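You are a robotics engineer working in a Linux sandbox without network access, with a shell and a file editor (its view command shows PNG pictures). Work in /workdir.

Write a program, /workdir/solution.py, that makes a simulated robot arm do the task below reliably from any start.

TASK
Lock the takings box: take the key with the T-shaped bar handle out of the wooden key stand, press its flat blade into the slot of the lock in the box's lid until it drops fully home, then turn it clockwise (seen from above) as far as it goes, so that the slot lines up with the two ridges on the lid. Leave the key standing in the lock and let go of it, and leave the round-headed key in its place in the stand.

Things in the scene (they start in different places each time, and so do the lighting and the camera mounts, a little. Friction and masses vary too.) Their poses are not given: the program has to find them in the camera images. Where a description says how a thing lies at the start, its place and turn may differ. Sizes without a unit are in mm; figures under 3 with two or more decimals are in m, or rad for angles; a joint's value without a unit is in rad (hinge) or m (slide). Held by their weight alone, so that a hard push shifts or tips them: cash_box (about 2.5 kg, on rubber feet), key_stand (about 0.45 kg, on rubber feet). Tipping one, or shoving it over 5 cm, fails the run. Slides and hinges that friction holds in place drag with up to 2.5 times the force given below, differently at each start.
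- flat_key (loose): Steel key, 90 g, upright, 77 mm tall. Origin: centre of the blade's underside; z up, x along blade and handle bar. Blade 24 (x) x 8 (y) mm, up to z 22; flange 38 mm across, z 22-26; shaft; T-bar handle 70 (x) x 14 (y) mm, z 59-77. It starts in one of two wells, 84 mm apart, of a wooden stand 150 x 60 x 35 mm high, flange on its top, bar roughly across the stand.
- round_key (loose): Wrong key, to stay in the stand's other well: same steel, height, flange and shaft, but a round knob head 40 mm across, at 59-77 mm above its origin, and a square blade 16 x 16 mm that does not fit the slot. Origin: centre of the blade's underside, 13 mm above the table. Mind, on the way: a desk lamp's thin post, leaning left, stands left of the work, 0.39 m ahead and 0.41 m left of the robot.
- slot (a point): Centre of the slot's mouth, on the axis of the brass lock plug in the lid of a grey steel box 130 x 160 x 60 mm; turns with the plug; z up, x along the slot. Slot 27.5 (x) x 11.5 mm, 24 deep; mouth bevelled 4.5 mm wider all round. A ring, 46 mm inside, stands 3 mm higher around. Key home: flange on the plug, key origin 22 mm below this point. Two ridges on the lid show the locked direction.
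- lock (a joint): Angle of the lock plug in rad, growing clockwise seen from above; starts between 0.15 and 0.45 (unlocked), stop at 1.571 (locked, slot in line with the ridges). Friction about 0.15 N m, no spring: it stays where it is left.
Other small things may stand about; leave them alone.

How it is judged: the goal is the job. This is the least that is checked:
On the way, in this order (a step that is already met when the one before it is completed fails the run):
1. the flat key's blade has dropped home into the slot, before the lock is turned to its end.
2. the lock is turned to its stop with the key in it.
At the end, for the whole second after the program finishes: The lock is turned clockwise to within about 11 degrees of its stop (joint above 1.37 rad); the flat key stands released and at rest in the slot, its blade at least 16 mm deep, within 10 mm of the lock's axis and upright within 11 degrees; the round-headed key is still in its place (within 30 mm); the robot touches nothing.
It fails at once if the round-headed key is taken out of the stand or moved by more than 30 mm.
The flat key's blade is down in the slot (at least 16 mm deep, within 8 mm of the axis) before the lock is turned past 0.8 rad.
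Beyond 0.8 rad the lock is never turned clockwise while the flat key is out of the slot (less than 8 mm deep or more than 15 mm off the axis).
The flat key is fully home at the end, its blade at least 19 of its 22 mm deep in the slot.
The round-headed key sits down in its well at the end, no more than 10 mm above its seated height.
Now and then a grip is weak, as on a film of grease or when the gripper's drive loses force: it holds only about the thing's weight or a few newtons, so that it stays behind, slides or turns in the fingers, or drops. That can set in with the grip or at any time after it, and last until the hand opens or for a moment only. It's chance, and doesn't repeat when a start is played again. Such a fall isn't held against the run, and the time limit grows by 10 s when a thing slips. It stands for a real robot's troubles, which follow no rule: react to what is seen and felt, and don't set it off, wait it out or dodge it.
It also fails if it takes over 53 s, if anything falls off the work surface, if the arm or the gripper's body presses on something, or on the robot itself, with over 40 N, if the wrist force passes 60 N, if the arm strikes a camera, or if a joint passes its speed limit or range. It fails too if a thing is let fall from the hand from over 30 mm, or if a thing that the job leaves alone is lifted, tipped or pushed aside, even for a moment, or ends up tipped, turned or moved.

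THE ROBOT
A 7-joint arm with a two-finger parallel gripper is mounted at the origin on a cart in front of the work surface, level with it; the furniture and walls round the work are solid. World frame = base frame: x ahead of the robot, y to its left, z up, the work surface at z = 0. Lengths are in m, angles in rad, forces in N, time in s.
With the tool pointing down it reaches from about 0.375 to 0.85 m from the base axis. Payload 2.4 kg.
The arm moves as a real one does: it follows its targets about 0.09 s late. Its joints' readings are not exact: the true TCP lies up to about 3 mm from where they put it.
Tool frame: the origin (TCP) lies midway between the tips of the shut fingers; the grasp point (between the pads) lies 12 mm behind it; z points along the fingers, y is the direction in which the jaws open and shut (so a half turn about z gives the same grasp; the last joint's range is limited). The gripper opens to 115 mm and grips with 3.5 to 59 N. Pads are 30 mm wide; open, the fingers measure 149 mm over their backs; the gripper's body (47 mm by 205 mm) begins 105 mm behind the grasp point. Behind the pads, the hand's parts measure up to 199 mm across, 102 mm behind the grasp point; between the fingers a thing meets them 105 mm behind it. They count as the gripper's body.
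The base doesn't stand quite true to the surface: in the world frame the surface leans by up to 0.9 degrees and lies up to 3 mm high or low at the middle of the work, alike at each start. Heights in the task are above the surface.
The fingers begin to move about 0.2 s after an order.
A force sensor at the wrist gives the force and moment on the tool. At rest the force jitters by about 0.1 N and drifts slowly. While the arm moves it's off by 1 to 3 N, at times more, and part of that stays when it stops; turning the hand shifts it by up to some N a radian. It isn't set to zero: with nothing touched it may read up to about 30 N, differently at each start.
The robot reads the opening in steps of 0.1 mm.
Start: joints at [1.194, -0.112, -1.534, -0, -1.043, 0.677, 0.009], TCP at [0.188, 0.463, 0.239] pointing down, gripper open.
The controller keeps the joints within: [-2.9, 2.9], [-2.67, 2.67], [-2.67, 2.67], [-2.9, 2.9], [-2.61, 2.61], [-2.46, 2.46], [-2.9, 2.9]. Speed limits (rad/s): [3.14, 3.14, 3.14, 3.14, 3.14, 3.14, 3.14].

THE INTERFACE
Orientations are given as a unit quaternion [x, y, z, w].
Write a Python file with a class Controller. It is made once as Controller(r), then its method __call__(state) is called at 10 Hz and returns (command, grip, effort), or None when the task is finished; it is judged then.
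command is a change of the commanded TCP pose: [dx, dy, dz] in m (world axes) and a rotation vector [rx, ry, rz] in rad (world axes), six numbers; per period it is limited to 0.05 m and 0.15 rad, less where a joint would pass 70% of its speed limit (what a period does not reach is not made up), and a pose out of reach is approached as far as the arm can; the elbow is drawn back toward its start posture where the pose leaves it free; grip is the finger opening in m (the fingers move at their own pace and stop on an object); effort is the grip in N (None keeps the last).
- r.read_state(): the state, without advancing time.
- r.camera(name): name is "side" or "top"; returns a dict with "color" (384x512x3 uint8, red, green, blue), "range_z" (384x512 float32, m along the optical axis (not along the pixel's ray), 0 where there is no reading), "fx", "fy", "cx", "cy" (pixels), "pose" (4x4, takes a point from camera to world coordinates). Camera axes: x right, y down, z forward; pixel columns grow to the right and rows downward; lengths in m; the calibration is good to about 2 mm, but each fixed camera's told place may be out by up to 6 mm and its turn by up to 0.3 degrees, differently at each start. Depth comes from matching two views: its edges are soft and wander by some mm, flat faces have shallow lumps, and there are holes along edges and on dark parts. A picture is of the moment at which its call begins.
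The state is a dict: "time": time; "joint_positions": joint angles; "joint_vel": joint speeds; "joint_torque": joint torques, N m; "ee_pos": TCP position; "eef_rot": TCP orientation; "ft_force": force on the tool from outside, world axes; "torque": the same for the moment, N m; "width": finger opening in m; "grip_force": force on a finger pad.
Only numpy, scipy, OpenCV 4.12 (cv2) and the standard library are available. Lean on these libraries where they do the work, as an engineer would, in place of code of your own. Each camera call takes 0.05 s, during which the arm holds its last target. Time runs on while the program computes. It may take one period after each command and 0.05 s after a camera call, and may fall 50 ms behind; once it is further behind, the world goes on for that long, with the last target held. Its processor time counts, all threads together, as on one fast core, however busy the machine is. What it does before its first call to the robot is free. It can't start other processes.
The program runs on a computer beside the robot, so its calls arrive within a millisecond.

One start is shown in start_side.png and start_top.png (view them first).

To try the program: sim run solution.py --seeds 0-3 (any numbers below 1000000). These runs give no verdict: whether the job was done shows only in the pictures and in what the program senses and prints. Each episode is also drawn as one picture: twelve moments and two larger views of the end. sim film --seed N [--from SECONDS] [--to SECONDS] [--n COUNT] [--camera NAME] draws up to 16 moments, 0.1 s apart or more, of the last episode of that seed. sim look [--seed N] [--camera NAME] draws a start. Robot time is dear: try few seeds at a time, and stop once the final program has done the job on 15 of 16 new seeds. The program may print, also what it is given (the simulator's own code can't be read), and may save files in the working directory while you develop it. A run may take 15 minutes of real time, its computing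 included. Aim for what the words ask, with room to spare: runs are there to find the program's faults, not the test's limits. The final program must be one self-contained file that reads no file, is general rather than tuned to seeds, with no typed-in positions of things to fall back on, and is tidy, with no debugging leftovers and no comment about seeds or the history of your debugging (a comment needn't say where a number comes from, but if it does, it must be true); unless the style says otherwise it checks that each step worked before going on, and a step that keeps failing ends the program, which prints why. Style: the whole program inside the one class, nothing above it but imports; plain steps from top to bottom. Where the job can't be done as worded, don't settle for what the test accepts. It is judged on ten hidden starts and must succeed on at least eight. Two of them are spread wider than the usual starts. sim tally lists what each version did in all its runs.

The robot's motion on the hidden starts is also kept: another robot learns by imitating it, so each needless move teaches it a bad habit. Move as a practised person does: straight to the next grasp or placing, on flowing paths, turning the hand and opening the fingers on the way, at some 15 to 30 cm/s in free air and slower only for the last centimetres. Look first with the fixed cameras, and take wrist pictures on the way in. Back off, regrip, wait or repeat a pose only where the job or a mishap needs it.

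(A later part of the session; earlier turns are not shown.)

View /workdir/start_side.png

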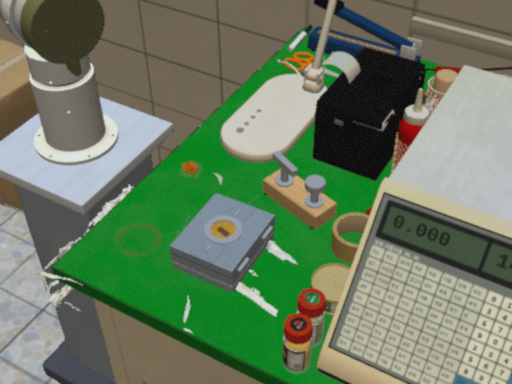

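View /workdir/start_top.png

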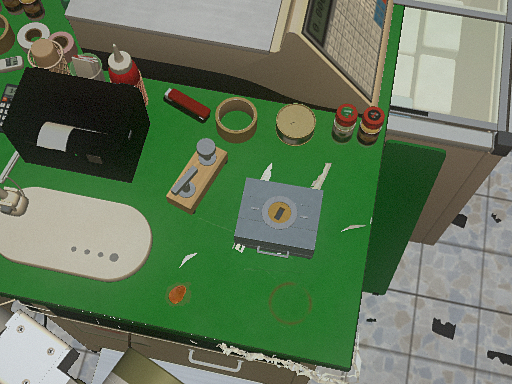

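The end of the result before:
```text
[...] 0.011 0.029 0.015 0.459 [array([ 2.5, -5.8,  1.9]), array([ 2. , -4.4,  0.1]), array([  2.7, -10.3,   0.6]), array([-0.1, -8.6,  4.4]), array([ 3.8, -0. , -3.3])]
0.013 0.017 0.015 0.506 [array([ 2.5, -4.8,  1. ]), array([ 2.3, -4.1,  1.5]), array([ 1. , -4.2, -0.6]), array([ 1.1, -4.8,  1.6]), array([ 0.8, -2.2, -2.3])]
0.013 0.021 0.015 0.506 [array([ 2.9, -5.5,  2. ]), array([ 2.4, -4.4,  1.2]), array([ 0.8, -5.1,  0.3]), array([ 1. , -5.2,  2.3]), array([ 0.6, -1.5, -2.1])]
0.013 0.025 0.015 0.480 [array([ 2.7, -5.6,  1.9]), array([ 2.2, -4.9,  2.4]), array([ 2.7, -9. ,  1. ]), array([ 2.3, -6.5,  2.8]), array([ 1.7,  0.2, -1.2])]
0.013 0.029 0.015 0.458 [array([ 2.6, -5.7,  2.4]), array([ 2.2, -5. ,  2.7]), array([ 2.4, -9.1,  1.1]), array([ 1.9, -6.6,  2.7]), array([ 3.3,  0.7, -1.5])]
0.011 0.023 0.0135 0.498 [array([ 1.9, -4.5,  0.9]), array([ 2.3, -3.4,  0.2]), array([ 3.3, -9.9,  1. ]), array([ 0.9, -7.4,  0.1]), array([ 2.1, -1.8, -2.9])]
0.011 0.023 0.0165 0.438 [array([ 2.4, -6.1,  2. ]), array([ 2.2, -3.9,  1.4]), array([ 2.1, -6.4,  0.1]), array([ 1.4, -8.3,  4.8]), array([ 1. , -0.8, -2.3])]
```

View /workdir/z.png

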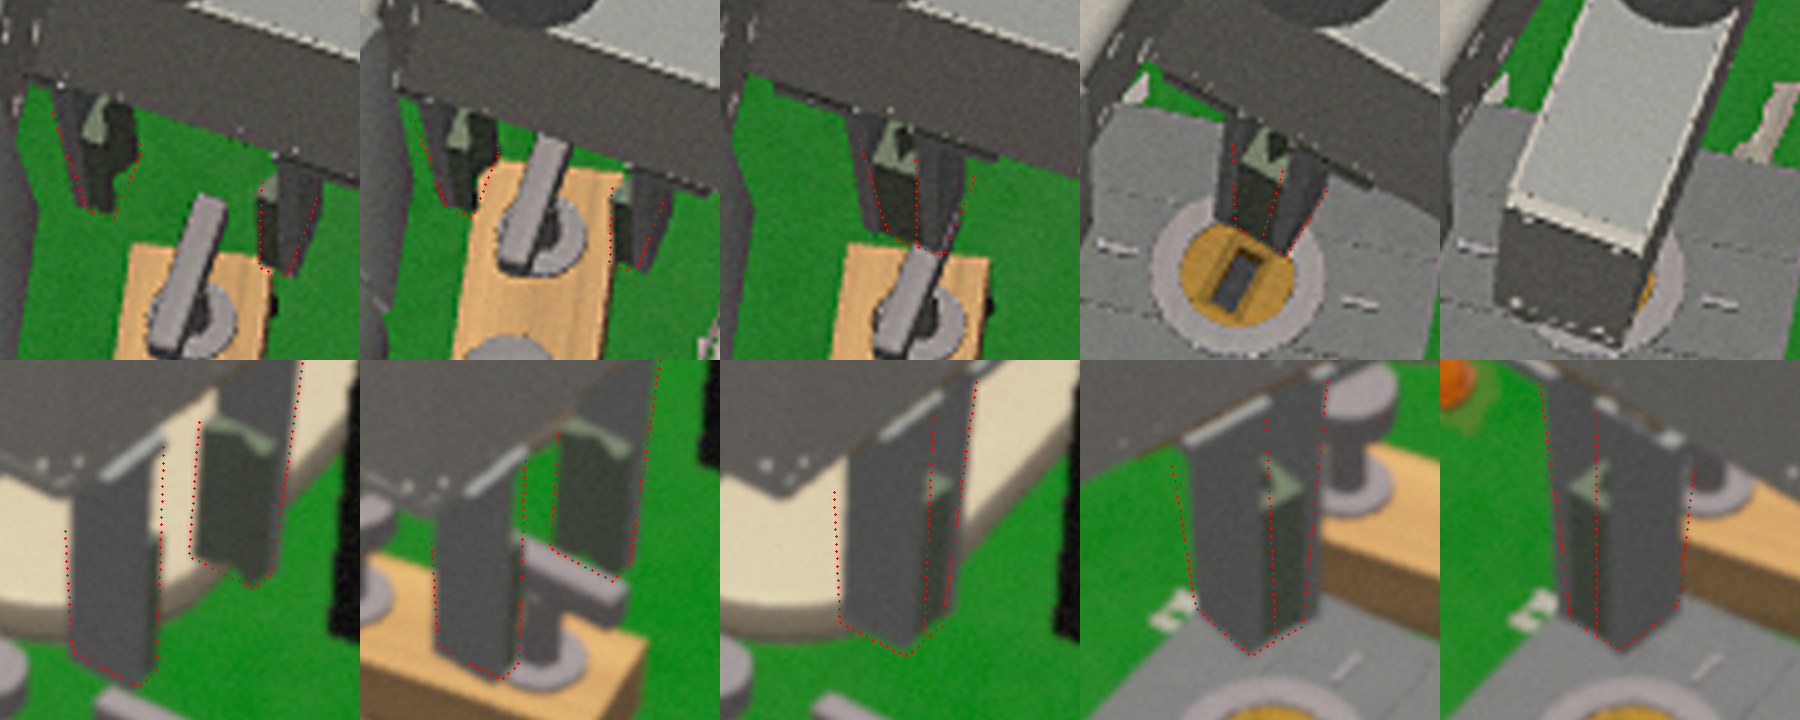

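```bash
cd /workdir; python3 - <<'E'
t=open('t2.py').read()
t=t[:t.index('for t0,t1,hx in')]
t+='''
def hand(w,t0,t1,h0,h1,i0): return [np.vstack([B((-h0,h0),(k*(w/2+i0),k*(w/2+t0)),(0,)),B((-h1,h1),(k*(w/2+i0),k*(w/2+t1)),(-.06,))]) for k in(1,-1)]
def cov(st,M): return [b@M.T+st['ee_pos'] for b in [body]+[B((-.016,.016),(k*(st['width']/2-.001),k*(st['width']/2+.02)),(-.058,-.114)) for k in(1,-1)]]
def ev(p):
    s.rng=np.random.default_rng(0)
    r=[s.fit(vs,hand(st['width'],*p),M,st['ee_pos']+[.002,-.004,0],np.eye(6)[:3]*.002,cov(st,M)) for st,M,vs in data]
    return np.mean([a[2] for a in r]),r
p=np.array([.013,.017,.014,.014,0]);b,r=ev(p)
for it in range(4):
  for j in range(5):
    for d in(.001,-.001,.0005,-.0005):
        q=p.copy();q[j]+=d;c,rr=ev(q)
        if c>b:b,p,r=c,q,rr
  print(p*1e3,b,[(a[1]-d[0]['ee_pos'])*1e3 for a,d in zip(r,data)])
ims=[]
for (st,M,vs),a in zip(data,r):
    ims.append(np.vstack([s.draw(v,hand(st['width'],*p),a[0],a[1],cov(st,M),H=36,c=st['ee_pos']+[0,0,.03]) for v in vs]))
cv2.imwrite('z.png',np.hstack(ims))
'''
open('t3.py','w').write(t)
E
OMP_NUM_THREADS=1 python3 t3.py
```

View /workdir/z.png

```text
{'top': array([0., 0., 0.]), 'side': array([-0., -0.,  0.])}
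[14.5 18.  13.5 14.5  0.5] 0.5658847777288251 [array([ 2.6, -4.4,  0.6]), array([ 2.6, -4.1,  0.1]), array([ 1.4, -5.3,  0.2]), array([ 1.6, -5.1,  0.9]), array([ 1.7, -3.9,  0.3])]
[15.  17.5 13.5 14.   0.5] 0.5690575271378222 [array([ 2.7, -4.3,  0.4]), array([ 2.4, -4. ,  0.4]), array([ 2. , -5.7, -0.6]), array([ 1.4, -4.3,  0.6]), array([ 1.3, -4. ,  0.4])]
[15.  17.5 13.5 14.   0.5] 0.5690575271378222 [array([ 2.7, -4.3,  0.4]), array([ 2.4, -4. ,  0.4]), array([ 2. , -5.7, -0.6]), array([ 1.4, -4.3,  0.6]), array([ 1.3, -4. ,  0.4])]
[15.  17.5 13.5 14.   0.5] 0.5690575271378222 [array([ 2.7, -4.3,  0.4]), array([ 2.4, -4. ,  0.4]), array([ 2. , -5.7, -0.6]), array([ 1.4, -4.3,  0.6]), array([ 1.3, -4. ,  0.4])]
```

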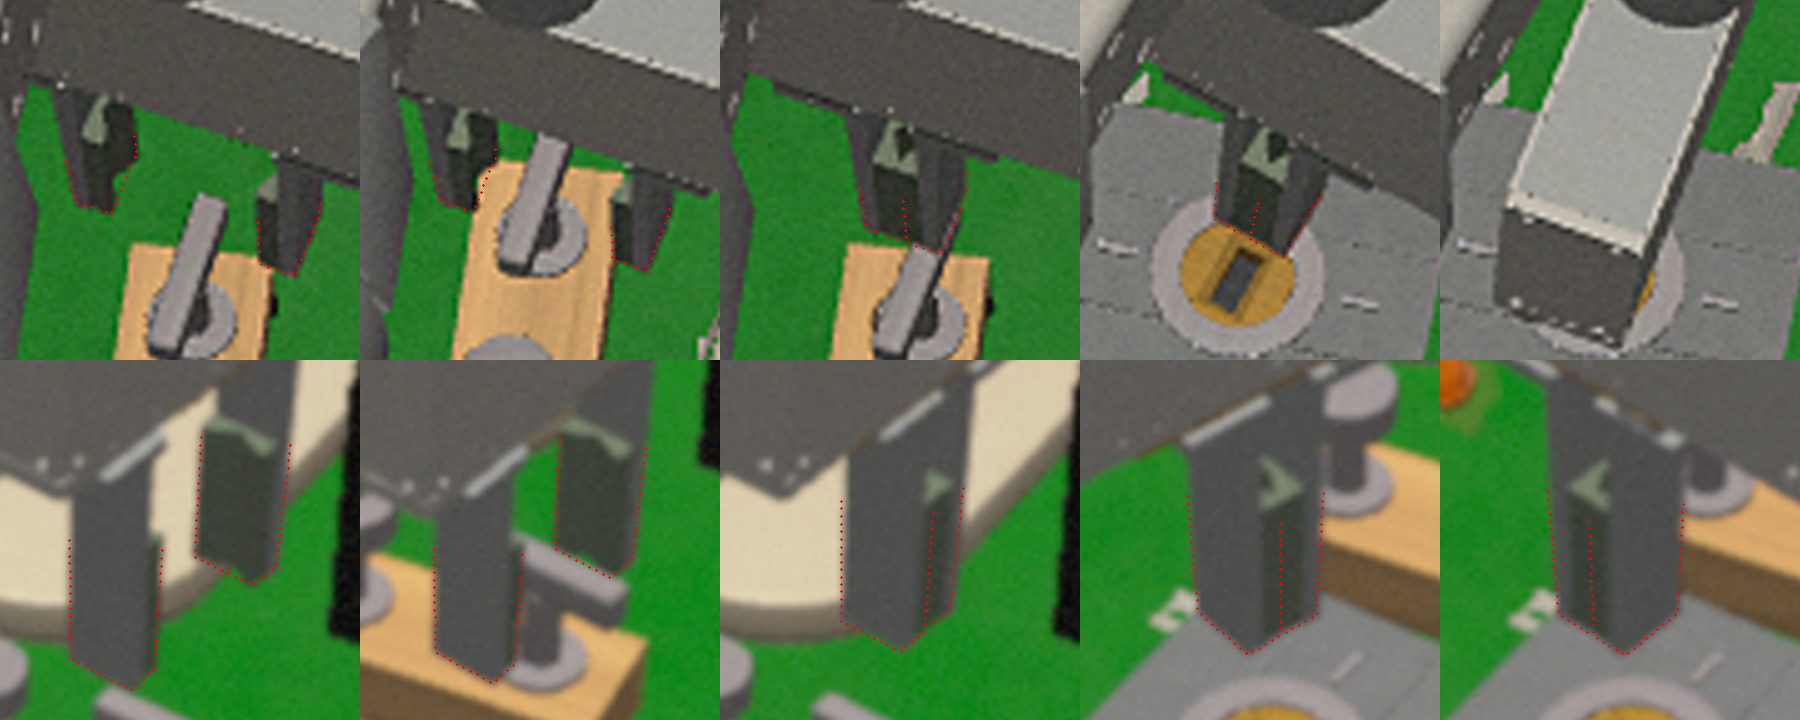

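```bash
cd /workdir; cat > solution.py <<'E'
import itertools

import cv2
import numpy as np
from scipy.spatial.transform import Rotation


class Controller:
    """Takes the T-handled key from its stand, presses it into the lock and turns it.

    The job is a generator that yields one command per period. A step that does not
    work raises RuntimeError with the reason; job() then looks afresh and tries again.
    A pose is a pair (rotation matrix, position); a key's pose is that of its origin.
    """

    DT = 0.1
    UP = np.array([0.0, 0.0, 1.0])
    HALF_TURN = np.diag([-1.0, -1.0, 1.0])
    START = np.array([0.188, 0.463, 0.239])
    SPEED, ACCELERATION, TURN_RATE = 0.28, 0.7, 1.2
    EFFORT, OPENING = 40.0, 0.055

    STAND_TOP, LID_TOP = 0.035, 0.060
    BLADE, BAR_MIDDLE, KEY_TOP = 0.022, 0.068, 0.077
    BAR_WIDTH, BAR_LENGTH = 0.014, 0.070
    PLAY = 0.148  # how far the blade turns before it meets the slot's walls

    def __init__(self, r):
        self.r = r
        self.rng = np.random.default_rng(0)
        self.shift = {"top": np.zeros(3), "side": np.zeros(3)}
        bar = np.vstack([self.block((-0.035, 0.035), (-0.005, 0.005), (0.061, 0.075)),
                         self.block((-0.033, 0.033), (-0.007, 0.007), (0.061, 0.075)),
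                         self.block((-0.033, 0.033), (-0.005, 0.005), (0.059, 0.077))])
        self.key_above_blade = [bar, self.disc(0.007, 0.026, 0.059), self.disc(0.019, 0.022, 0.026)]
        self.whole_key = self.key_above_blade + [self.block((-0.012, 0.012), (-0.004, 0.004), (0, 0.022))]
        self.state = r.read_state()
        self.target = self.START.copy()
        self.target_rot = self.pointing_down(self.heading(self.hand()[0]))
        self.speed = 0.0
        self.opening = self.state["width"]
        self.effort = self.EFFORT
        self.held = None
        self.registered = False
        self.steps = self.job()

    def __call__(self, state):
        self.state = state
        command = next(self.steps, None)
        return None if command is None else (command, self.opening, self.effort)

    # ------------------------------------------------------------------ the job

    def job(self):
        try:
            views = self.look()
            self.find_lock(views)
            self.find_standing_key(views)
            yield from self.reach()
            yield from self.grip()
            yield from self.carry()
            yield from self.press_home()
            yield from self.turn()
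            yield from self.let_go()
        except RuntimeError as trouble:
            print(trouble)

    def reach(self):
        key_rot, key_pos = self.key
        rot = self.handier(self.pointing_down(self.heading(key_rot)), key_pos)
        above = key_pos + (self.KEY_TOP + 0.02) * self.UP
        corner = np.r_[above[:2], 0.20]
        middle = (self.target + corner) / 2
        middle[:2] *= 0.41 / np.linalg.norm(middle[:2])
        self.opening = self.OPENING
        yield from self.travel([middle, corner, above], rot, end_speed=0.1, rounding=0.2)
        self.register_to_hand(self.look())
        grasp = self.key[1] + 0.050 * self.UP
        yield from self.travel([grasp + 0.03 * self.UP, grasp], speed=0.12)

    def grip(self):
        self.opening = 0.0
        for _ in range(12):
            yield self.step()
            if self.state["width"] < self.BAR_WIDTH + 0.003 and self.state["grip_force"] > 0.8 * self.effort:
                break
        else:
            raise RuntimeError("no firm grip")
        rot, pos = self.hand()
        across = rot[:, 1]
        key_pos = self.key[1] - across * (across @ (self.key[1] - pos + 0.05 * self.UP * 0))
        self.held = (np.diag([1.0, -1.0, -1.0]), rot.T @ (key_pos - pos))

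    def carry(self):
        key_rot = self.handier(self.pointing_down(self.slot_heading), self.lock, 1.7) @ self.held[0]
        rot, hover = self.hand_for((key_rot, self.lock + 0.012 * self.UP))
        high = hover[2] + 0.033
        yield from self.travel([np.r_[self.target[:2], high], np.r_[hover[:2], high], hover], rot,
                               end_speed=0.04, rounding=0.045, turn_after=0.03)
        views = self.look()
        self.measure_held(views)

    def press_home(self):
        key_rot = self.target_rot @ self.held[0]
        rot, home = self.hand_for((key_rot, self.lock - self.BLADE * self.UP))
        yield from self.travel([home + (self.BLADE + 0.004) * self.UP], rot, speed=0.04, end_speed=0.02)
        self.zero = self.state["ft_force"].copy()
        pressed = 0
        for _ in range(60):
            force = self.state["ft_force"] - self.zero
            pressed = pressed + 1 if force[2] > 5 else 0
            if pressed >= 3:
                break
            yield self.step(np.r_[self.give_way(force), -0.002 * np.clip(1 - force[2] / 8, -1, 1)])
        print("left", self.hand()[1] - home)
        self.look()

    def turn(self):
        moment_zero = self.state["torque"][2]
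        left = (self.heading(self.target_rot) - self.ridge_heading + np.pi / 4) % np.pi - np.pi / 4 + self.PLAY
        rate = 0
        while left > -0.2:
            force = self.state["ft_force"] - self.zero
            if self.state["torque"][2] - moment_zero > 0.7:
                break
            rate = min(rate + 0.04, 0.11, max(0.02, 0.35 * (left - 0.03)))
            left -= rate
            spin = Rotation.from_rotvec(-rate * self.UP).as_matrix()
            arm = -self.target_rot @ self.held[1]
            yield self.step(spin @ arm - arm + np.r_[self.give_way(force), 0.0001 * np.clip(force[2] - 4, -3, 10)], -rate * self.UP)
        print("turn left", left)

    def let_go(self):
        self.opening = self.OPENING
        for _ in range(4):
            yield self.step()
        yield from self.travel([self.target + 0.06 * self.UP])
        yield self.step()
        yield self.step()
        self.look()

    # ------------------------------------------------------------------ moving

    def step(self, move=np.zeros(3), spin=np.zeros(3)):
        self.target = self.target + move
        self.target_rot = Rotation.from_rotvec(spin).as_matrix() @ self.target_rot
        return np.r_[move, spin]

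    def travel(self, points, rot=None, speed=SPEED, end_speed=0.0, rounding=0.04, turn_after=0.0):
        """Follows the points with rounded corners, turning the hand to rot on the way."""
        points = [self.target] + list(points)
        path = [points[0]]
        t = np.linspace(0, 1, 15)[:, None]
        for i, (a, b, c) in enumerate(zip(points, points[1:], points[2:])):
            enter = b + (a - b) * min(1.0 if i == 0 else 0.5, rounding / (np.linalg.norm(a - b) + 1e-9))
            leave = b + (c - b) * min(1.0 if i == len(points) - 3 else 0.5, rounding / (np.linalg.norm(c - b) + 1e-9))
            path.extend((1 - t) ** 2 * enter + 2 * t * (1 - t) * b + t ** 2 * leave)
        path = np.array(path + [points[-1]])
        along = np.r_[0, np.cumsum(np.linalg.norm(np.diff(path, axis=0), axis=1) + 1e-9)]
        length = along[-1]
        spin = np.zeros(3) if rot is None else Rotation.from_matrix(rot @ self.target_rot.T).as_rotvec()
        turn_length = 0.92 * (length - turn_after)
        speed = min(speed, self.TURN_RATE * turn_length / (1.5 * np.linalg.norm(spin) + 1e-9))
        gain = self.ACCELERATION * self.DT
        done = turned = 0.0
        while done < length:
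            braking = np.sqrt(end_speed ** 2 + 2 * self.ACCELERATION * (length - done) + gain ** 2 / 4) - gain / 2
            self.speed = min(speed, self.speed + gain, max(braking, end_speed, 0.01))
            done = min(length, done + self.speed * self.DT)
            share = np.clip((done - turn_after) / turn_length, 0, 1)
            share = share * share * (3 - 2 * share)
            point = np.array([np.interp(done, along, column) for column in path.T])
            yield self.step(point - self.target, (share - turned) * spin)
            turned = share
        self.speed = end_speed

    @staticmethod
    def give_way(force):
        """A sideways step that eases the force felt."""
        size = np.linalg.norm(force[:2]) + 1e-9
        return force[:2] / size * np.clip(0.00012 * (size - 2.0), 0, 0.001)

    def handier(self, rot, pos, room=0.0):
        """Of a hand rotation and its half turn, the nearer that leaves the last joint room to turn."""
        swing = np.arctan2(pos[1], pos[0]) - np.arctan2(self.target[1], self.target[0])

        def cost(option):
            spin = Rotation.from_matrix(option @ self.target_rot.T).as_rotvec()
            joint = self.state["joint_positions"][6] + swing - spin[2]
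            return np.linalg.norm(spin) + 100 * max(0, joint + room - 2.7, -2.7 - joint)

        return min((rot, rot @ self.HALF_TURN), key=cost)

    def hand(self):
        return Rotation.from_quat(self.state["eef_rot"]).as_matrix(), np.array(self.state["ee_pos"])

    def hand_for(self, key):
        """The hand pose that brings the held key to a pose."""
        rot = key[0] @ self.held[0].T
        return rot, key[1] - rot @ self.held[1]

    @staticmethod
    def upright(heading):
        return Rotation.from_rotvec([0, 0, heading]).as_matrix()

    def pointing_down(self, heading):
        return self.upright(heading) @ np.diag([1.0, -1.0, -1.0])

    @staticmethod
    def heading(rot):
        return np.arctan2(rot[1, 0], rot[0, 0])

    # ------------------------------------------------------------------ finding things

    def find_lock(self, views):
        """Finds the brass plug, the slot and the lid, and makes the cameras agree on the plug."""
        top = views[0]
        cloud = self.cloud(top)
        hue, saturation, value = cv2.split(cv2.cvtColor(top["color"], cv2.COLOR_RGB2HSV))
        level = np.abs(cloud[..., 2] - self.LID_TOP) < 0.016
        brass = level & (hue > 10) & (hue < 36) & (saturation > 110) & (value > 60)
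        grey, best = saturation[level] < 90, 0.0
        for blob in self.blobs(brass, 60):
            centre = cloud[blob].mean(axis=0)
            distance = np.linalg.norm(cloud[level][:, :2] - centre[:2], axis=1)
            pixel_area = (np.median(top["range_z"][blob]) / top["fx"]) ** 2
            lid = np.sum(grey & (distance > 0.027) & (distance < 0.06)) * pixel_area / (np.pi * (0.06 ** 2 - 0.027 ** 2))
            if lid > best:
                best, rough = lid, np.r_[centre[:2], self.LID_TOP]
        if best < 0.5:
            raise RuntimeError("the lock is not to be seen")
        centres = []
        for view in views:
            cloud = self.cloud(view)
            lid = np.linalg.norm(cloud[..., :2] - rough[:2], axis=2) < 0.055
            self.shift[view["name"]][2] += self.LID_TOP + 0.0005 - np.median(cloud[lid][:, 2])
            plug, score = self.fit([view], [self.disc(0.023, 0.003)], (np.eye(3), rough),
                                   self.freedom(x=0.008, y=0.008), tries=500)
            centres.append(plug[1])
        self.lock = np.mean(centres, axis=0)
        for view, centre in zip(views, centres):
            self.shift[view["name"]] += self.lock - centre
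        throat = [self.block((-0.01375, 0.01375), (-0.00575, 0.00575), (-0.0042,))]
        slot, score = max((self.fit([top], throat, (self.upright(start), self.lock), self.freedom(turn=0.5), tries=90)
                           for start in (-1.05, 0.0, 1.05)), key=lambda result: result[1])
        self.slot_heading = self.heading(slot[0])
        lid, score2 = self.fit(views, [self.block((-0.08, 0.08), (-0.065, 0.065), (0,))],
                              (self.upright(self.slot_heading - 1.27), self.lock), self.freedom(turn=0.15), tries=90)
        self.ridge_heading = self.heading(lid[0])
        print("lock", self.lock, self.slot_heading, self.ridge_heading, score, score2, best)

    def find_standing_key(self, views):
        cloud = self.cloud(views[0])
        seat = self.STAND_TOP - self.BLADE
        found = []
        for blob in self.blobs(np.abs(cloud[..., 2] - seat - self.BAR_MIDDLE - 0.008) < 0.016, 50):
            points = cloud[blob][:, :2]
            variance, axes = np.linalg.eigh(np.cov(points.T))
            width, length = np.sqrt(12 * variance)
            if width < 0.028 and 0.05 < length < 0.09 and np.linalg.norm(points.mean(axis=0) - self.lock[:2]) < 0.45:
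                guess = (self.upright(np.arctan2(axes[1, 1], axes[0, 1])), np.r_[points.mean(axis=0), seat])
                found.append(self.fit(views, self.key_above_blade, guess, self.freedom(x=0.004, y=0.004, turn=0.08)))
        if not found:
            raise RuntimeError("the key is not to be seen")
        self.key, score = max(found, key=lambda result: result[1])
        print("key", self.key[1], self.heading(self.key[0]), [f[1] for f in found])

    def register_to_hand(self, views):
        """Shifts the cameras, and all they have found, so that the fingers show where the arm says they are."""
        rot, pos = views[0]["hand"]
        half = views[0]["width"] / 2
        tips = [np.vstack([self.block((-0.0145, 0.0145), (side * half,), (0, -0.06)),
                           self.block((-0.013, 0.013), (side * (half + 0.015),), (0,)),
                           self.block((-0.0135, 0.0135), (side * (half + 0.0175),), (-0.06,))]) for side in (1, -1)]
        seen, score = self.fit(views, tips, (rot, pos), self.freedom(x=0.005, y=0.005, z=0.002),
                               hand_from=0.058, tries=500)
        error = seen[1] - pos
        print("hand", error, score)
        for name in self.shift:
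            self.shift[name] -= error
        self.lock = self.lock - error
        self.key = (self.key[0], self.key[1] - error)

    def measure_held(self, views):
        rot, pos = views[0]["hand"]
        expected = (rot @ self.held[0], pos + rot @ self.held[1])
        key, score = self.fit(views, self.whole_key, expected, self.freedom(x=0.002, y=0.002, z=0.001), hand_from=0.0)
        print("held", key[1] - expected[1], score, self.held[1])
        self.held = (rot.T @ key[0], rot.T @ (key[1] - pos))

    # ------------------------------------------------------------------ pictures

    def look(self):
        views = []
        for name in ("top", "side"):
            self.state = self.r.read_state()
            view = dict(self.r.camera(name), name=name, hand=self.hand(), width=self.state["width"])
            image = cv2.GaussianBlur(np.sqrt(view["color"].astype(np.float32)), (0, 0), 0.7)
            dx, dy = cv2.Sobel(image, -1, 1, 0, scale=1 / 8), cv2.Sobel(image, -1, 0, 1, scale=1 / 8)
            view["edges"] = cv2.merge([cv2.transform(product, np.ones((1, 3))) for product in (dx * dx, dx * dy, dy * dy)])
            views.append(view)
        return views

    def eye(self, view):
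        return view["pose"][:3, 3] + self.shift[view["name"]]

    def cloud(self, view):
        """The world point of each pixel."""
        depth = view["range_z"]
        row, column = np.indices(depth.shape)
        rays = np.dstack([(column - view["cx"]) / view["fx"], (row - view["cy"]) / view["fy"], np.ones(depth.shape)])
        return (rays * depth[..., None]) @ view["pose"][:3, :3].T + self.eye(view)

    def project(self, view, points):
        local = (points - self.eye(view)) @ view["pose"][:3, :3]
        return (local[..., :2] / local[..., 2:] * (view["fx"], view["fy"]) + (view["cx"], view["cy"])).astype(np.float32)

    @staticmethod
    def blobs(mask, least):
        count, labels, stats, _ = cv2.connectedComponentsWithStats(mask.astype(np.uint8))
        return [labels == i for i in range(1, count) if stats[i, cv2.CC_STAT_AREA] >= least]

    @staticmethod
    def block(xs, ys, zs):
        return np.array(list(itertools.product(xs, ys, zs)), float)

    @staticmethod
    def disc(radius, *heights):
        angles = np.linspace(0, 2 * np.pi, 24, endpoint=False)
        return np.array([(radius * np.cos(a), radius * np.sin(a), z) for a in angles for z in heights])

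    @staticmethod
    def freedom(x=0.0, y=0.0, z=0.0, tilt=0.0, turn=0.0):
        """The motions (shift, rotation vector) that a fit may make, each of the size to be expected."""
        motions = np.diag([x, y, z, tilt, tilt, turn])
        return motions[motions.any(axis=1)]

    def outline(self, view, parts, pose, covers):
        """Points on the visible outlines of convex parts, with the outlines' normals in the picture."""
        hulls = [cv2.convexHull(self.project(view, cover)) for cover in covers]
        placed = [part @ pose[0].T + pose[1] for part in parts]
        points, normals = [], []
        for part in sorted(placed, key=lambda p: np.linalg.norm(p.mean(axis=0) - self.eye(view))):
            pixels = self.project(view, part)
            ring = cv2.convexHull(pixels, returnPoints=False)[:, 0]
            ring = np.r_[ring, ring[0]]
            sides = np.diff(pixels[ring], axis=0)
            along = np.r_[0, np.cumsum(np.linalg.norm(sides, axis=1))]
            marks = np.arange(0.5, along[-1], 1.5)
            on_edge = np.column_stack([np.interp(marks, along, column) for column in part[ring].T])
            tangents = sides[np.searchsorted(along, marks) - 1]
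            visible = [all(cv2.pointPolygonTest(hull, pixel, True) < -1 for hull in hulls)
                       for pixel in self.project(view, on_edge).tolist()]
            points.append(on_edge[visible])
            normals.append((tangents[:, ::-1] * (1, -1) / np.linalg.norm(tangents, axis=1)[:, None])[visible])
            hulls.append(pixels[ring])
        return np.vstack(points), np.vstack(normals)

    def covers(self, view, hand_from):
        """The hand's body and its fingers, from hand_from behind their tips, as they stood in a picture."""
        half = view["width"] / 2
        parts = [self.block((-0.0235, 0.0235), (-0.1025, 0.1025), (-0.114, -0.19))]
        parts += [self.block((-0.0145, 0.0145), (side * half, side * (half + 0.017)), (-hand_from, -0.114))
                  for side in (1, -1)]
        return [part @ view["hand"][0].T + view["hand"][1] for part in parts]

    def fit(self, views, parts, guess, freedom, hand_from=None, tries=250, rounds=4):
        """Moves a model until its outline lies on the pictures' edges. Returns the pose and a score of 0 to 1."""
        mean, spread = np.zeros(len(freedom)), np.eye(len(freedom))
        for _ in range(rounds):
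            samples = np.vstack([mean, self.rng.multivariate_normal(mean, spread, tries)])
            motions = samples @ freedom
            rots, positions = Rotation.from_rotvec(motions[:, 3:]).as_matrix() @ guess[0], guess[1] + motions[:, :3]
            support, count = np.zeros(len(samples)), 1
            for view in views:
                covers = [] if hand_from is None else self.covers(view, hand_from)
                points, normals = self.outline(view, parts, (rots[0], positions[0]), covers)
                if len(points):
                    moved = (points - positions[0]) @ rots[0] @ rots.transpose(0, 2, 1) + positions[:, None]
                    if hand_from is not None:
                        moved = moved + view["hand"][1] - views[0]["hand"][1]
                    xx, xy, yy = cv2.split(cv2.remap(view["edges"], self.project(view, moved), None, cv2.INTER_LINEAR))
                    a, b = normals.T
                    edge = np.sqrt(np.maximum((xx - yy) * (a * a - b * b) + 4 * xy * a * b, 0))
                    support += (edge / (edge + 0.7)).sum(axis=1)
                    count += len(points)
            scores = support / count - 0.004 * (samples ** 2).sum(axis=1)
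            best = np.argsort(-scores)[:tries // 15]
            mean = samples[best[0]]
            spread = (samples[best] - mean).T @ (samples[best] - mean) / len(best) + 1e-4 * np.eye(len(freedom))
        return (rots[best[0]], positions[best[0]]), scores[best[0]]
E
cat > mk.py <<'E'
import sys
extra=open(sys.argv[1]).read() if len(sys.argv)>1 else ''
open('dev.py','w').write(open('solution.py').read()+'''
import pickle
np.set_printoptions(precision=4,suppress=True)
Base=Controller
class Controller(Base):
    def __init__(s,r):
        s.log=[];s.pics=[];s.fits=[]
        super().__init__(r)
    def where(s):
        g=s.steps;n=[]
        while g is not None: n.append(g.gi_code.co_name);g=g.gi_yieldfrom
        return '/'.join(n[1:])
    def look(s,*a,**k):
        v=super().look(*a,**k);s.pics.append((s.state['time'],[{a:b for a,b in w.items() if a!='edges'} for w in v],{a:b.copy() for a,b in s.shift.items()}));return v
    def fit(s,views,parts,guess,*a,**k):
        o=super().fit(views,parts,guess,*a,**k);s.fits.append((len(s.pics)-1,parts,guess,o,{a:b.copy() for a,b in s.shift.items()}));return o
    def __call__(s,st):
        c=super().__call__(st)
        s.log.append((st,s.target.copy(),s.target_rot.copy(),s.opening,s.where(),s.held))
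        if c is None:
            k='%08d'%int(abs(s.pics[0][1][0]['pose'][0,0])*1e8)
            pickle.dump((s.log,s.pics,s.fits),open('logs/%s.pkl'%k,'wb'));print('LOG',k,'t=%.1f'%st['time'])
        return c
'''+extra)
E
cat > go.sh <<'E'
python3 mk.py $2; sim run dev.py --seeds $1 > out.txt; cat out.txt
python3 - <<'P'
import re,os
for b in re.split(r'(?m)^(?=seed \d+:)',open('out.txt').read()):
    m=re.match(r'seed (\d+):.*?LOG (\d+)',b,re.S)
    if m: os.rename(f'logs/{m[2]}.pkl',f'logs/s{m[1]}.pkl')
P
E
cat > show.py <<'E'
import sys,pickle,numpy as np
from scipy.spatial.transform import Rotation as R
np.set_printoptions(precision=1,suppress=True,linewidth=220,floatmode='fixed')
log,pics,fits=pickle.load(open(f'logs/s{sys.argv[1]}.pkl','rb'))
a,b=(float(sys.argv[2]),float(sys.argv[3])) if len(sys.argv)>2 else (0,99)
L=[l for l in log if a<=l[0]['time']<=b];f0=L[0][0]['ft_force'];t0=L[0][0]['torque']
for st,p,Rt,w,wh,h in L:
    M=R.from_quat(st['eef_rot']).as_matrix()
    print('%.2f'%st['time'],st['ee_pos']*1e3,(p-st['ee_pos'])*1e3,'y%.3f %.3f'%(np.arctan2(M[1,0],M[0,0]),R.from_matrix(Rt@M.T).as_rotvec()[2]),'F',st['ft_force']-f0,'Mz %.2f'%(st['torque']-t0)[2],'w%.1f g%.0f'%(st['width']*1e3,st['grip_force']),wh)
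E
mkdir -p logs; sh go.sh 0-1; python3 show.py 0
```

```text
seed 0: ran (11.78 s, 0.08 s of it while the program computed)
  peaks (forces smoothed over 0.04 s; joint_speed as a share of its limit): {'wrist_N': 12.12, 'joint_speed': 0.36}
  printed:
    lock [ 0.534  -0.1553  0.06  ] -0.09538669584116227 -1.3228708449401076 0.6519498757058273 0.7206336367700331 0.9214954639933377
    key [0.5703 0.1078 0.013 ] -2.385614528921157 [np.float64(0.21345492898413496), np.float64(0.18837892878454993), np.float64(0.6360826893772281)]
    hand [ 0.0011 -0.0021  0.0016] 0.5316775507626786
    held [-0.0035  0.0009  0.0006] 0.46319747502187786 [ 0.0003 -0.      0.049 ]
    left [ 0.0007 -0.0002  0.0221]
    turn left -0.20796460760990643
    LOG 21812863 t=10.4
seed 1: ran (12.8 s)
  peaks (forces smoothed over 0.04 s; joint_speed as a share of its limit): {'wrist_N': 11.64, 'joint_speed': 0.35}
  printed:
    lock [ 0.5183 -0.2063  0.06  ] -0.127353865031292 -1.3664519639468413 0.6535081683423452 0.6900061144232015 0.9278667822203519
    key [0.516  0.0846 0.013 ] -2.496212973724015 [np.float64(0.6265401026715574)]
    hand [ 0.0009 -0.0006  0.0008] 0.5667471973395973
    held [-0.0015  0.001   0.0004] 0.47137402174239623 [0.0001 0.     0.049 ]
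    left [ 0.0009 -0.0002  0.0011]
    turn left -0.1658914449804562
    LOG 18947597 t=11.4
seed 0 drawn, picture: /workdir/pics/film_13_0.png
seed 1 drawn, picture: /workdir/pics/film_13_1.png
2 run
0.00 [185.4 457.9 230.0] [ 6.4 -0.8  8.4] y-1.956 -0.000 F [0.0 0.0 0.0] Mz 0.00 w115.3 g0 reach/travel
0.28 [185.3 457.5 229.5] [ 14.1 -12.1   7.9] y-1.954 -0.004 F [-1.1 -0.1 -1.2] Mz -0.00 w115.3 g0 reach/travel
0.38 [190.7 453.9 232.3] [ 20.0 -26.1   3.5] y-1.953 -0.010 F [-2.0  1.7  1.0] Mz -0.01 w115.3 g0 reach/travel
0.48 [199.5 442.0 233.9] [ 26.4 -37.6  -0.2] y-1.956 -0.020 F [-0.6  1.0  0.2] Mz -0.01 w107.6 g0 reach/travel
0.58 [212.0 423.7 233.5] [ 29.5 -42.4  -1.9] y-1.964 -0.030 F [-3.7  1.5 -1.4] Mz 0.00 w95.9 g0 reach/travel
0.68 [227.4 400.1 231.8] [ 30.4 -41.5  -2.3] y-1.979 -0.037 F [-2.8  0.5 -0.0] Mz 0.01 w83.4 g0 reach/travel
0.78 [243.2 377.1 230.1] [ 31.4 -40.8  -2.8] y-1.998 -0.045 F [-2.3 -0.3 -0.0] Mz -0.00 w71.1 g0 reach/travel
0.88 [259.5 354.6 228.2] [ 32.6 -40.0  -2.9] y-2.020 -0.050 F [-1.8 -1.1 -1.4] Mz 0.01 w59.0 g0 reach/travel
0.98 [276.5 332.5 226.1] [ 33.8 -39.1  -3.0] y-2.047 -0.055 F [-1.9 -1.3 -2.1] Mz 0.01 w55.5 g0 reach/travel
1.08 [294.1 310.9 224.1] [ 35.2 -38.1  -3.1] y-2.076 -0.059 F [-0.8  1.6  0.4] Mz 0.01 w55.0 g0 reach/travel
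1.18 [312.4 290.0 222.0] [ 36.7 -36.8  -3.1] y-2.107 -0.061 F [ 0.1 -1.0 -0.2] Mz 0.02 w55.0 g0 reach/travel
1.28 [330.4 268.9 220.3] [ 39.2 -34.5  -3.5] y-2.140 -0.061 F [-2.1 -0.1 -0.5] Mz 0.00 w55.0 g0 reach/travel
1.38 [349.0 248.5 218.4] [ 42.2 -32.0  -3.6] y-2.174 -0.061 F [0.9 1.9 0.4] Mz -0.01 w55.0 g0 reach/travel
1.48 [368.1 229.2 214.0] [ 45.4 -29.4  -1.3] y-2.207 -0.059 F [-0.2  0.0  0.1] Mz -0.01 w55.0 g0 reach/travel
1.58 [391.2 212.7 212.4] [ 45.7 -28.3  -1.6] y-2.240 -0.055 F [-0.7  0.9  0.3] Mz -0.02 w55.0 g0 reach/travel
1.68 [413.7 196.5 210.2] [ 47.3 -26.1  -1.8] y-2.271 -0.051 F [-0.9 -0.8 -1.0] Mz -0.00 w55.0 g0 reach/travel
1.78 [437.0 181.5 208.0] [ 48.0 -24.9  -3.6] y-2.300 -0.045 F [-2.7  0.6 -1.3] Mz -0.03 w55.0 g0 reach/travel
1.88 [461.1 167.6 205.3] [ 47.4 -24.5  -7.8] y-2.325 -0.038 F [ 0.7 -0.6 -0.8] Mz -0.02 w55.0 g0 reach/travel
1.98 [485.2 154.1 200.7] [ 45.6 -23.7 -14.2] y-2.347 -0.029 F [-0.1 -0.8  0.2] Mz 0.00 w55.0 g0 reach/travel
2.08 [508.7 140.9 193.1] [ 41.4 -21.6 -23.4] y-2.365 -0.019 F [-0.2 -0.4  0.1] Mz -0.01 w55.0 g0 reach/travel
2.18 [530.7 128.4 181.1] [ 33.2 -16.9 -34.3] y-2.378 -0.008 F [-0.6 -0.1 -0.5] Mz -0.01 w55.0 g0 reach/travel
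2.28 [547.4 117.3 163.1] [ 21.7  -8.9 -37.1] y-2.385 -0.000 F [1.9 0.7 1.2] Mz -0.01 w55.0 g0 reach/travel
2.38 [559.2 110.1 140.1] [ 11.0  -2.3 -29.0] y-2.388 0.003 F [-0.3 -2.0 -2.6] Mz -0.03 w55.0 g0 reach/travel
2.48 [566.2 108.0 122.4] [  4.0  -0.2 -12.4] y-2.388 0.002 F [ 0.5 -0.6 -1.2] Mz -0.00 w55.0 g0 reach/travel
2.58 [566.6 108.1 109.6] [  3.1   0.8 -11.6] y-2.386 0.001 F [-0.1 -0.1 -2.2] Mz 0.00 w55.0 g0 reach/travel
2.78 [571.8 108.3 109.2] [ -2.4   1.2 -23.2] y-2.386 0.000 F [ 0.6 -0.0 -0.3] Mz -0.01 w55.0 g0 reach/travel
2.88 [572.7 108.5  98.8] [ -3.5   1.3 -24.8] y-2.387 0.001 F [ 0.8 -1.2  0.6] Mz 0.00 w55.0 g0 reach/travel
2.98 [569.0 107.8  83.3] [  0.2   2.1 -19.5] y-2.388 0.003 F [-0.5 -1.4 -0.5] Mz 0.00 w55.0 g0 reach/travel
3.08 [569.0 108.4  71.1] [ 0.2  1.6 -9.6] y-2.388 0.002 F [0.9 1.3 0.0] Mz -0.03 w55.0 g0 reach/travel
3.18 [568.2 108.9  61.8] [ 0.9  1.0 -0.4] y-2.387 0.002 F [ 0.1 -0.5 -2.0] Mz -0.01 w55.0 g0 grip
3.28 [568.1 109.4  59.9] [1.0 0.6 1.6] y-2.387 0.001 F [ 0.1 -0.4 -0.8] Mz -0.02 w55.0 g0 grip
3.38 [569.7 110.0  60.7] [-0.5 -0.1  0.8] y-2.386 0.000 F [ 0.3 -0.1 -0.3] Mz -0.02 w55.0 g0 grip
3.48 [568.8 110.1  60.0] [ 0.4 -0.1  1.5] y-2.386 0.000 F [-0.5  0.2 -0.9] Mz -0.02 w47.3 g0 grip
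3.58 [569.5 110.2  60.6] [-0.3 -0.3  0.9] y-2.386 0.000 F [ 0.0 -0.1 -0.2] Mz -0.01 w35.5 g0 grip
3.68 [568.9 110.0  60.1] [ 0.3 -0.1  1.4] y-2.386 0.000 F [-0.4 -0.2 -0.9] Mz -0.00 w23.2 g0 grip
3.78 [569.3 110.2  60.5] [-0.1 -0.2  8.0] y-2.386 -0.000 F [-0.2 -0.4  1.3] Mz 0.01 w14.8 g40 carry/travel
3.88 [569.3 110.2  60.5] [-0.1 -0.3 22.0] y-2.386 -0.000 F [0.1 0.1 0.0] Mz -0.01 w14.8 g40 carry/travel
3.98 [566.1 109.5  64.3] [ 3.0  0.5 39.2] y-2.386 -0.004 F [-1.9 -0.3 -4.0] Mz -0.03 w14.8 g40 carry/travel
4.08 [567.2 109.8  81.8] [ 1.4 -4.1 49.1] y-2.387 -0.040 F [ 0.4 -1.6 -2.4] Mz -0.01 w14.8 g40 carry/travel
4.18 [569.2 110.1 106.9] [ -3.3 -24.3  42.3] y-2.399 -0.097 F [ 1.4 -2.5 -2.1] Mz 0.01 w14.8 g40 carry/travel
4.28 [569.8 106.8 135.0] [ -7.7 -48.3  17.4] y-2.435 -0.155 F [0.3 3.9 0.3] Mz 0.00 w14.8 g40 carry/travel
4.38 [569.7  85.5 153.7] [-11.4 -54.8  -1.2] y-2.508 -0.191 F [-2.3  2.2 -0.1] Mz -0.01 w14.8 g40 carry/travel
4.48 [567.2  58.0 159.7] [-12.7 -55.1  -7.2] y-2.604 -0.212 F [ 0.4  0.8 -1.8] Mz -0.01 w14.8 g40 carry/travel
4.58 [560.6  29.6 158.7] [ -9.9 -54.4  -6.2] y-2.715 -0.218 F [ 0.2 -0.6 -2.6] Mz -0.02 w14.8 g40 carry/travel
4.68 [556.7   1.4 158.1] [ -9.8 -53.9  -5.7] y-2.831 -0.210 F [-0.8 -3.8 -0.6] Mz -0.03 w14.8 g40 carry/travel
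4.78 [553.4 -26.5 158.4] [-10.2 -53.8  -5.9] y-2.945 -0.188 F [-0.6 -1.6 -1.9] Mz -0.04 w14.8 g40 carry/travel
4.88 [549.6 -54.4 158.3] [-10.3 -53.6  -5.9] y-3.049 -0.151 F [ 1.1 -2.1 -0.3] Mz -0.04 w14.8 g40 carry/travel
4.98 [545.9 -82.3 158.3] [-10.2 -51.9  -9.9] y-3.136 -0.098 F [ 2.3 -0.7 -0.1] Mz -0.06 w14.8 g40 carry/travel
5.08 [ 541.0 -109.8  158.2] [ -7.3 -39.4 -22.2] y3.087 -0.041 F [-0.1 -1.2 -3.5] Mz -0.06 w14.8 g40 carry/travel
5.18 [ 538.0 -135.2  155.3] [ -4.8 -17.8 -31.5] y3.054 -0.008 F [-0.9 -5.4 -1.2] Mz -0.07 w14.8 g40 carry/travel
5.28 [ 537.6 -149.4  143.7] [ -4.5  -3.8 -24.2] y3.047 -0.001 F [ 1.2 -3.6 -1.1] Mz -0.07 w14.8 g40 carry/travel
5.38 [ 533.5 -151.5  127.0] [  1.1  -2.0 -11.3] y3.047 -0.001 F [-0.2 -0.2 -3.5] Mz -0.07 w14.8 g40 press_home/travel
5.58 [ 534.7 -152.5  120.5] [ 1.4 -1.4 -8.4] y3.048 -0.002 F [-0.3 -0.5  0.0] Mz -0.07 w14.8 g40 press_home/travel
5.68 [ 536.1 -153.2  116.4] [ 0.6 -0.9 -5.5] y3.048 -0.002 F [ 0.8  0.2 -0.8] Mz -0.07 w14.8 g40 press_home/travel
5.78 [ 536.3 -153.7  111.8] [ 0.4 -0.3 -2.9] y3.047 -0.001 F [ 0.7 -1.3 -1.6] Mz -0.09 w14.8 g40 press_home
5.88 [ 536.6 -154.1  110.0] [ 0.0  0.1 -3.0] y3.047 -0.000 F [ 0.3 -0.8 -1.0] Mz -0.07 w14.8 g40 press_home
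5.98 [ 537.2 -154.2  108.6] [-0.5  0.2 -3.4] y3.046 -0.000 F [ 0.7 -0.4 -1.0] Mz -0.07 w14.8 g40 press_home
6.08 [ 537.2 -154.2  107.5] [-0.6  0.2 -2.8] y3.046 0.000 F [-0.7  0.2  4.5] Mz -0.06 w14.8 g40 press_home
6.18 [ 537.3 -154.3  107.0] [-0.8  0.3 -1.3] y3.046 0.000 F [-2.0  0.2 10.5] Mz -0.06 w14.8 g40 press_home
6.28 [ 537.4 -154.3  106.9] [-1.0  0.2 -0.4] y3.046 -0.040 F [-2.1  0.2 10.3] Mz -0.06 w14.8 g40 turn
6.48 [ 537.4 -154.2  106.9] [-1.2 -0.1  0.4] y3.035 -0.109 F [-2.5  0.2 10.5] Mz -0.04 w14.8 g40 turn
6.58 [ 537.5 -154.1  107.0] [-1.7 -0.5  1.2] y2.988 -0.172 F [-2.4  0.1 10.8] Mz -0.04 w14.8 g40 turn
6.68 [ 538.0 -154.2  107.2] [-2.4 -0.8  1.9] y2.904 -0.198 F [ 0.5  0.9 12.5] Mz -0.06 w14.8 g40 turn
6.78 [ 537.9 -154.7  107.2] [-2.7 -0.6  2.8] y2.799 -0.203 F [-1.4  0.1 11.6] Mz -0.05 w14.8 g40 turn
6.88 [ 538.1 -155.2  107.3] [-3.1 -0.4  3.7] y2.689 -0.203 F [ 0.2  0.4 13.7] Mz -0.05 w14.8 g40 turn
6.98 [ 538.4 -155.6  107.6] [-3.7 -0.2  4.2] y2.579 -0.203 F [1.1 0.4 9.5] Mz -0.09 w14.8 g40 turn
7.08 [ 538.1 -156.1  107.7] [-3.8 -0.0  4.5] y2.469 -0.203 F [ 0.7 -0.3  7.2] Mz -0.10 w14.8 g40 turn
7.18 [ 537.7 -156.4  107.9] [-3.8  0.1  4.6] y2.359 -0.203 F [ 0.2 -0.0  5.3] Mz -0.10 w14.8 g40 turn
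7.28 [ 537.0 -156.6  108.0] [-3.4  0.1  4.5] y2.249 -0.203 F [ 0.6 -1.1  2.2] Mz -0.13 w14.8 g40 turn
7.38 [ 536.3 -156.7  108.1] [-3.2  0.1  4.3] y2.139 -0.203 F [-0.2 -0.5  1.2] Mz -0.13 w14.8 g40 turn
7.48 [ 535.7 -156.9  108.2] [-2.9  0.2  3.9] y2.029 -0.175 F [-0.2 -0.3 -0.8] Mz -0.14 w14.8 g40 turn
7.58 [ 535.7 -157.0  108.4] [-3.1  0.4  3.4] y1.928 -0.127 F [ 1.0 -0.8 -2.2] Mz -0.15 w14.8 g40 turn
7.68 [ 535.2 -157.1  108.2] [-2.8  0.4  3.4] y1.851 -0.085 F [-1.2 -1.0  0.1] Mz -0.14 w14.8 g40 turn
7.78 [ 535.0 -157.1  108.2] [-2.6  0.4  3.1] y1.799 -0.056 F [ 0.1 -0.4  0.2] Mz -0.15 w14.8 g40 turn
7.88 [ 534.8 -157.1  108.1] [-2.5  0.4  3.1] y1.765 -0.042 F [-0.2 -0.7  1.7] Mz -0.16 w14.8 g40 turn
7.98 [ 534.2 -156.9  108.3] [-2.0  0.2  2.7] y1.741 -0.038 F [-0.5 -1.4 -1.4] Mz -0.15 w14.8 g40 turn
8.08 [ 533.2 -156.6  108.6] [-1.0 -0.1  2.0] y1.720 -0.037 F [-0.0 -0.5 -1.5] Mz -0.17 w14.8 g40 turn
8.18 [ 533.3 -156.6  109.4] [-1.2 -0.1  0.9] y1.699 -0.037 F [-0.1 -0.6 -1.4] Mz -0.16 w14.8 g40 turn
8.28 [ 533.1 -156.6  109.7] [-1.1 -0.1  0.4] y1.679 -0.036 F [ 0.1 -1.0 -1.7] Mz -0.16 w14.8 g40 turn
8.38 [ 532.8 -156.5  109.6] [-0.8 -0.2  0.2] y1.659 -0.036 F [-0.5 -1.3 -1.1] Mz -0.16 w14.8 g40 turn
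8.48 [ 532.5 -156.4  109.4] [-0.7 -0.2  0.1] y1.639 -0.036 F [-0.3 -1.2 -1.1] Mz -0.16 w14.8 g40 turn
8.58 [ 532.2 -156.4  109.1] [-0.5 -0.3 -0.0] y1.619 -0.036 F [-0.1 -0.9 -2.0] Mz -0.15 w14.8 g40 turn
8.68 [ 532.0 -156.3  108.9] [-0.3 -0.4 -0.0] y1.599 -0.036 F [-0.1 -1.4 -2.0] Mz -0.14 w14.8 g40 turn
8.78 [ 531.7 -156.2  108.6] [-0.1 -0.4 -0.0] y1.579 -0.036 F [ 0.8 -0.9 -1.7] Mz -0.16 w14.8 g40 turn
8.88 [ 531.3 -156.3  108.3] [ 0.2 -0.3 -0.0] y1.559 -0.036 F [-0.3 -1.0 -1.8] Mz -0.16 w14.8 g40 turn
8.98 [ 531.2 -156.3  108.2] [ 0.3 -0.3 -0.2] y1.538 -0.036 F [-0.5 -1.4  0.2] Mz -0.15 w14.8 g40 turn
9.08 [ 531.1 -156.3  108.1] [ 0.3 -0.2 -0.2] y1.518 -0.036 F [-1.1 -1.7  1.5] Mz -0.16 w14.8 g40 turn
9.18 [ 531.0 -156.4  108.1] [ 0.4 -0.2 -0.1] y1.498 -0.036 F [-0.5 -1.5  2.6] Mz -0.17 w14.8 g40 turn
9.28 [ 531.0 -156.3  108.0] [ 0.4 -0.3 -0.1] y1.479 -0.016 F [-0.2 -1.3  3.1] Mz -0.14 w14.8 g40 let_go
9.38 [ 531.0 -156.3  108.0] [ 0.3 -0.2 -0.1] y1.465 -0.002 F [-0.5 -1.1  3.7] Mz -0.15 w14.8 g40 let_go
9.48 [ 531.0 -156.4  108.0] [ 0.3 -0.2 -0.1] y1.463 0.000 F [-0.8 -1.0  4.4] Mz -0.15 w14.8 g40 let_go
9.58 [ 530.9 -156.2  107.0] [ 0.4 -0.4  0.9] y1.462 0.000 F [ 0.2 -1.0 -0.7] Mz -0.15 w22.4 g0 let_go
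9.68 [ 530.8 -156.3  106.9] [ 0.5 -0.3 10.0] y1.462 0.001 F [ 0.3 -1.5 -0.1] Mz -0.15 w34.3 g0 let_go/travel
9.78 [ 530.6 -156.1  107.0] [ 0.7 -0.5 26.0] y1.462 0.001 F [ 0.2 -1.3 -1.2] Mz -0.15 w46.6 g0 let_go/travel
9.88 [ 527.4 -155.1  113.7] [ 3.9 -1.5 38.1] y1.462 0.001 F [-1.9 -1.1 -2.8] Mz -0.15 w53.9 g0 let_go/travel
9.98 [ 530.5 -156.1  133.5] [ 0.9 -0.5 30.2] y1.462 0.000 F [-2.1  0.4 -1.7] Mz -0.15 w54.9 g0 let_go/travel
10.08 [ 533.3 -157.0  154.7] [-1.9  0.4 13.3] y1.462 0.000 F [ 0.3 -0.3  0.9] Mz -0.16 w55.0 g0 let_go/travel
10.18 [ 533.7 -157.1  166.2] [-2.4  0.5  1.7] y1.462 0.000 F [-0.3 -0.3  0.7] Mz -0.16 w55.0 g0 let_go
10.28 [ 532.1 -156.6  168.1] [-0.8  0.0 -0.1] y1.462 0.000 F [-0.5 -1.4 -0.3] Mz -0.17 w55.0 g0 let_go
10.38 [ 531.2 -156.3  167.6] [ 0.1 -0.3  0.3] y1.462 0.000 F [-0.5 -1.1 -0.8] Mz -0.15 w55.0 g0
```

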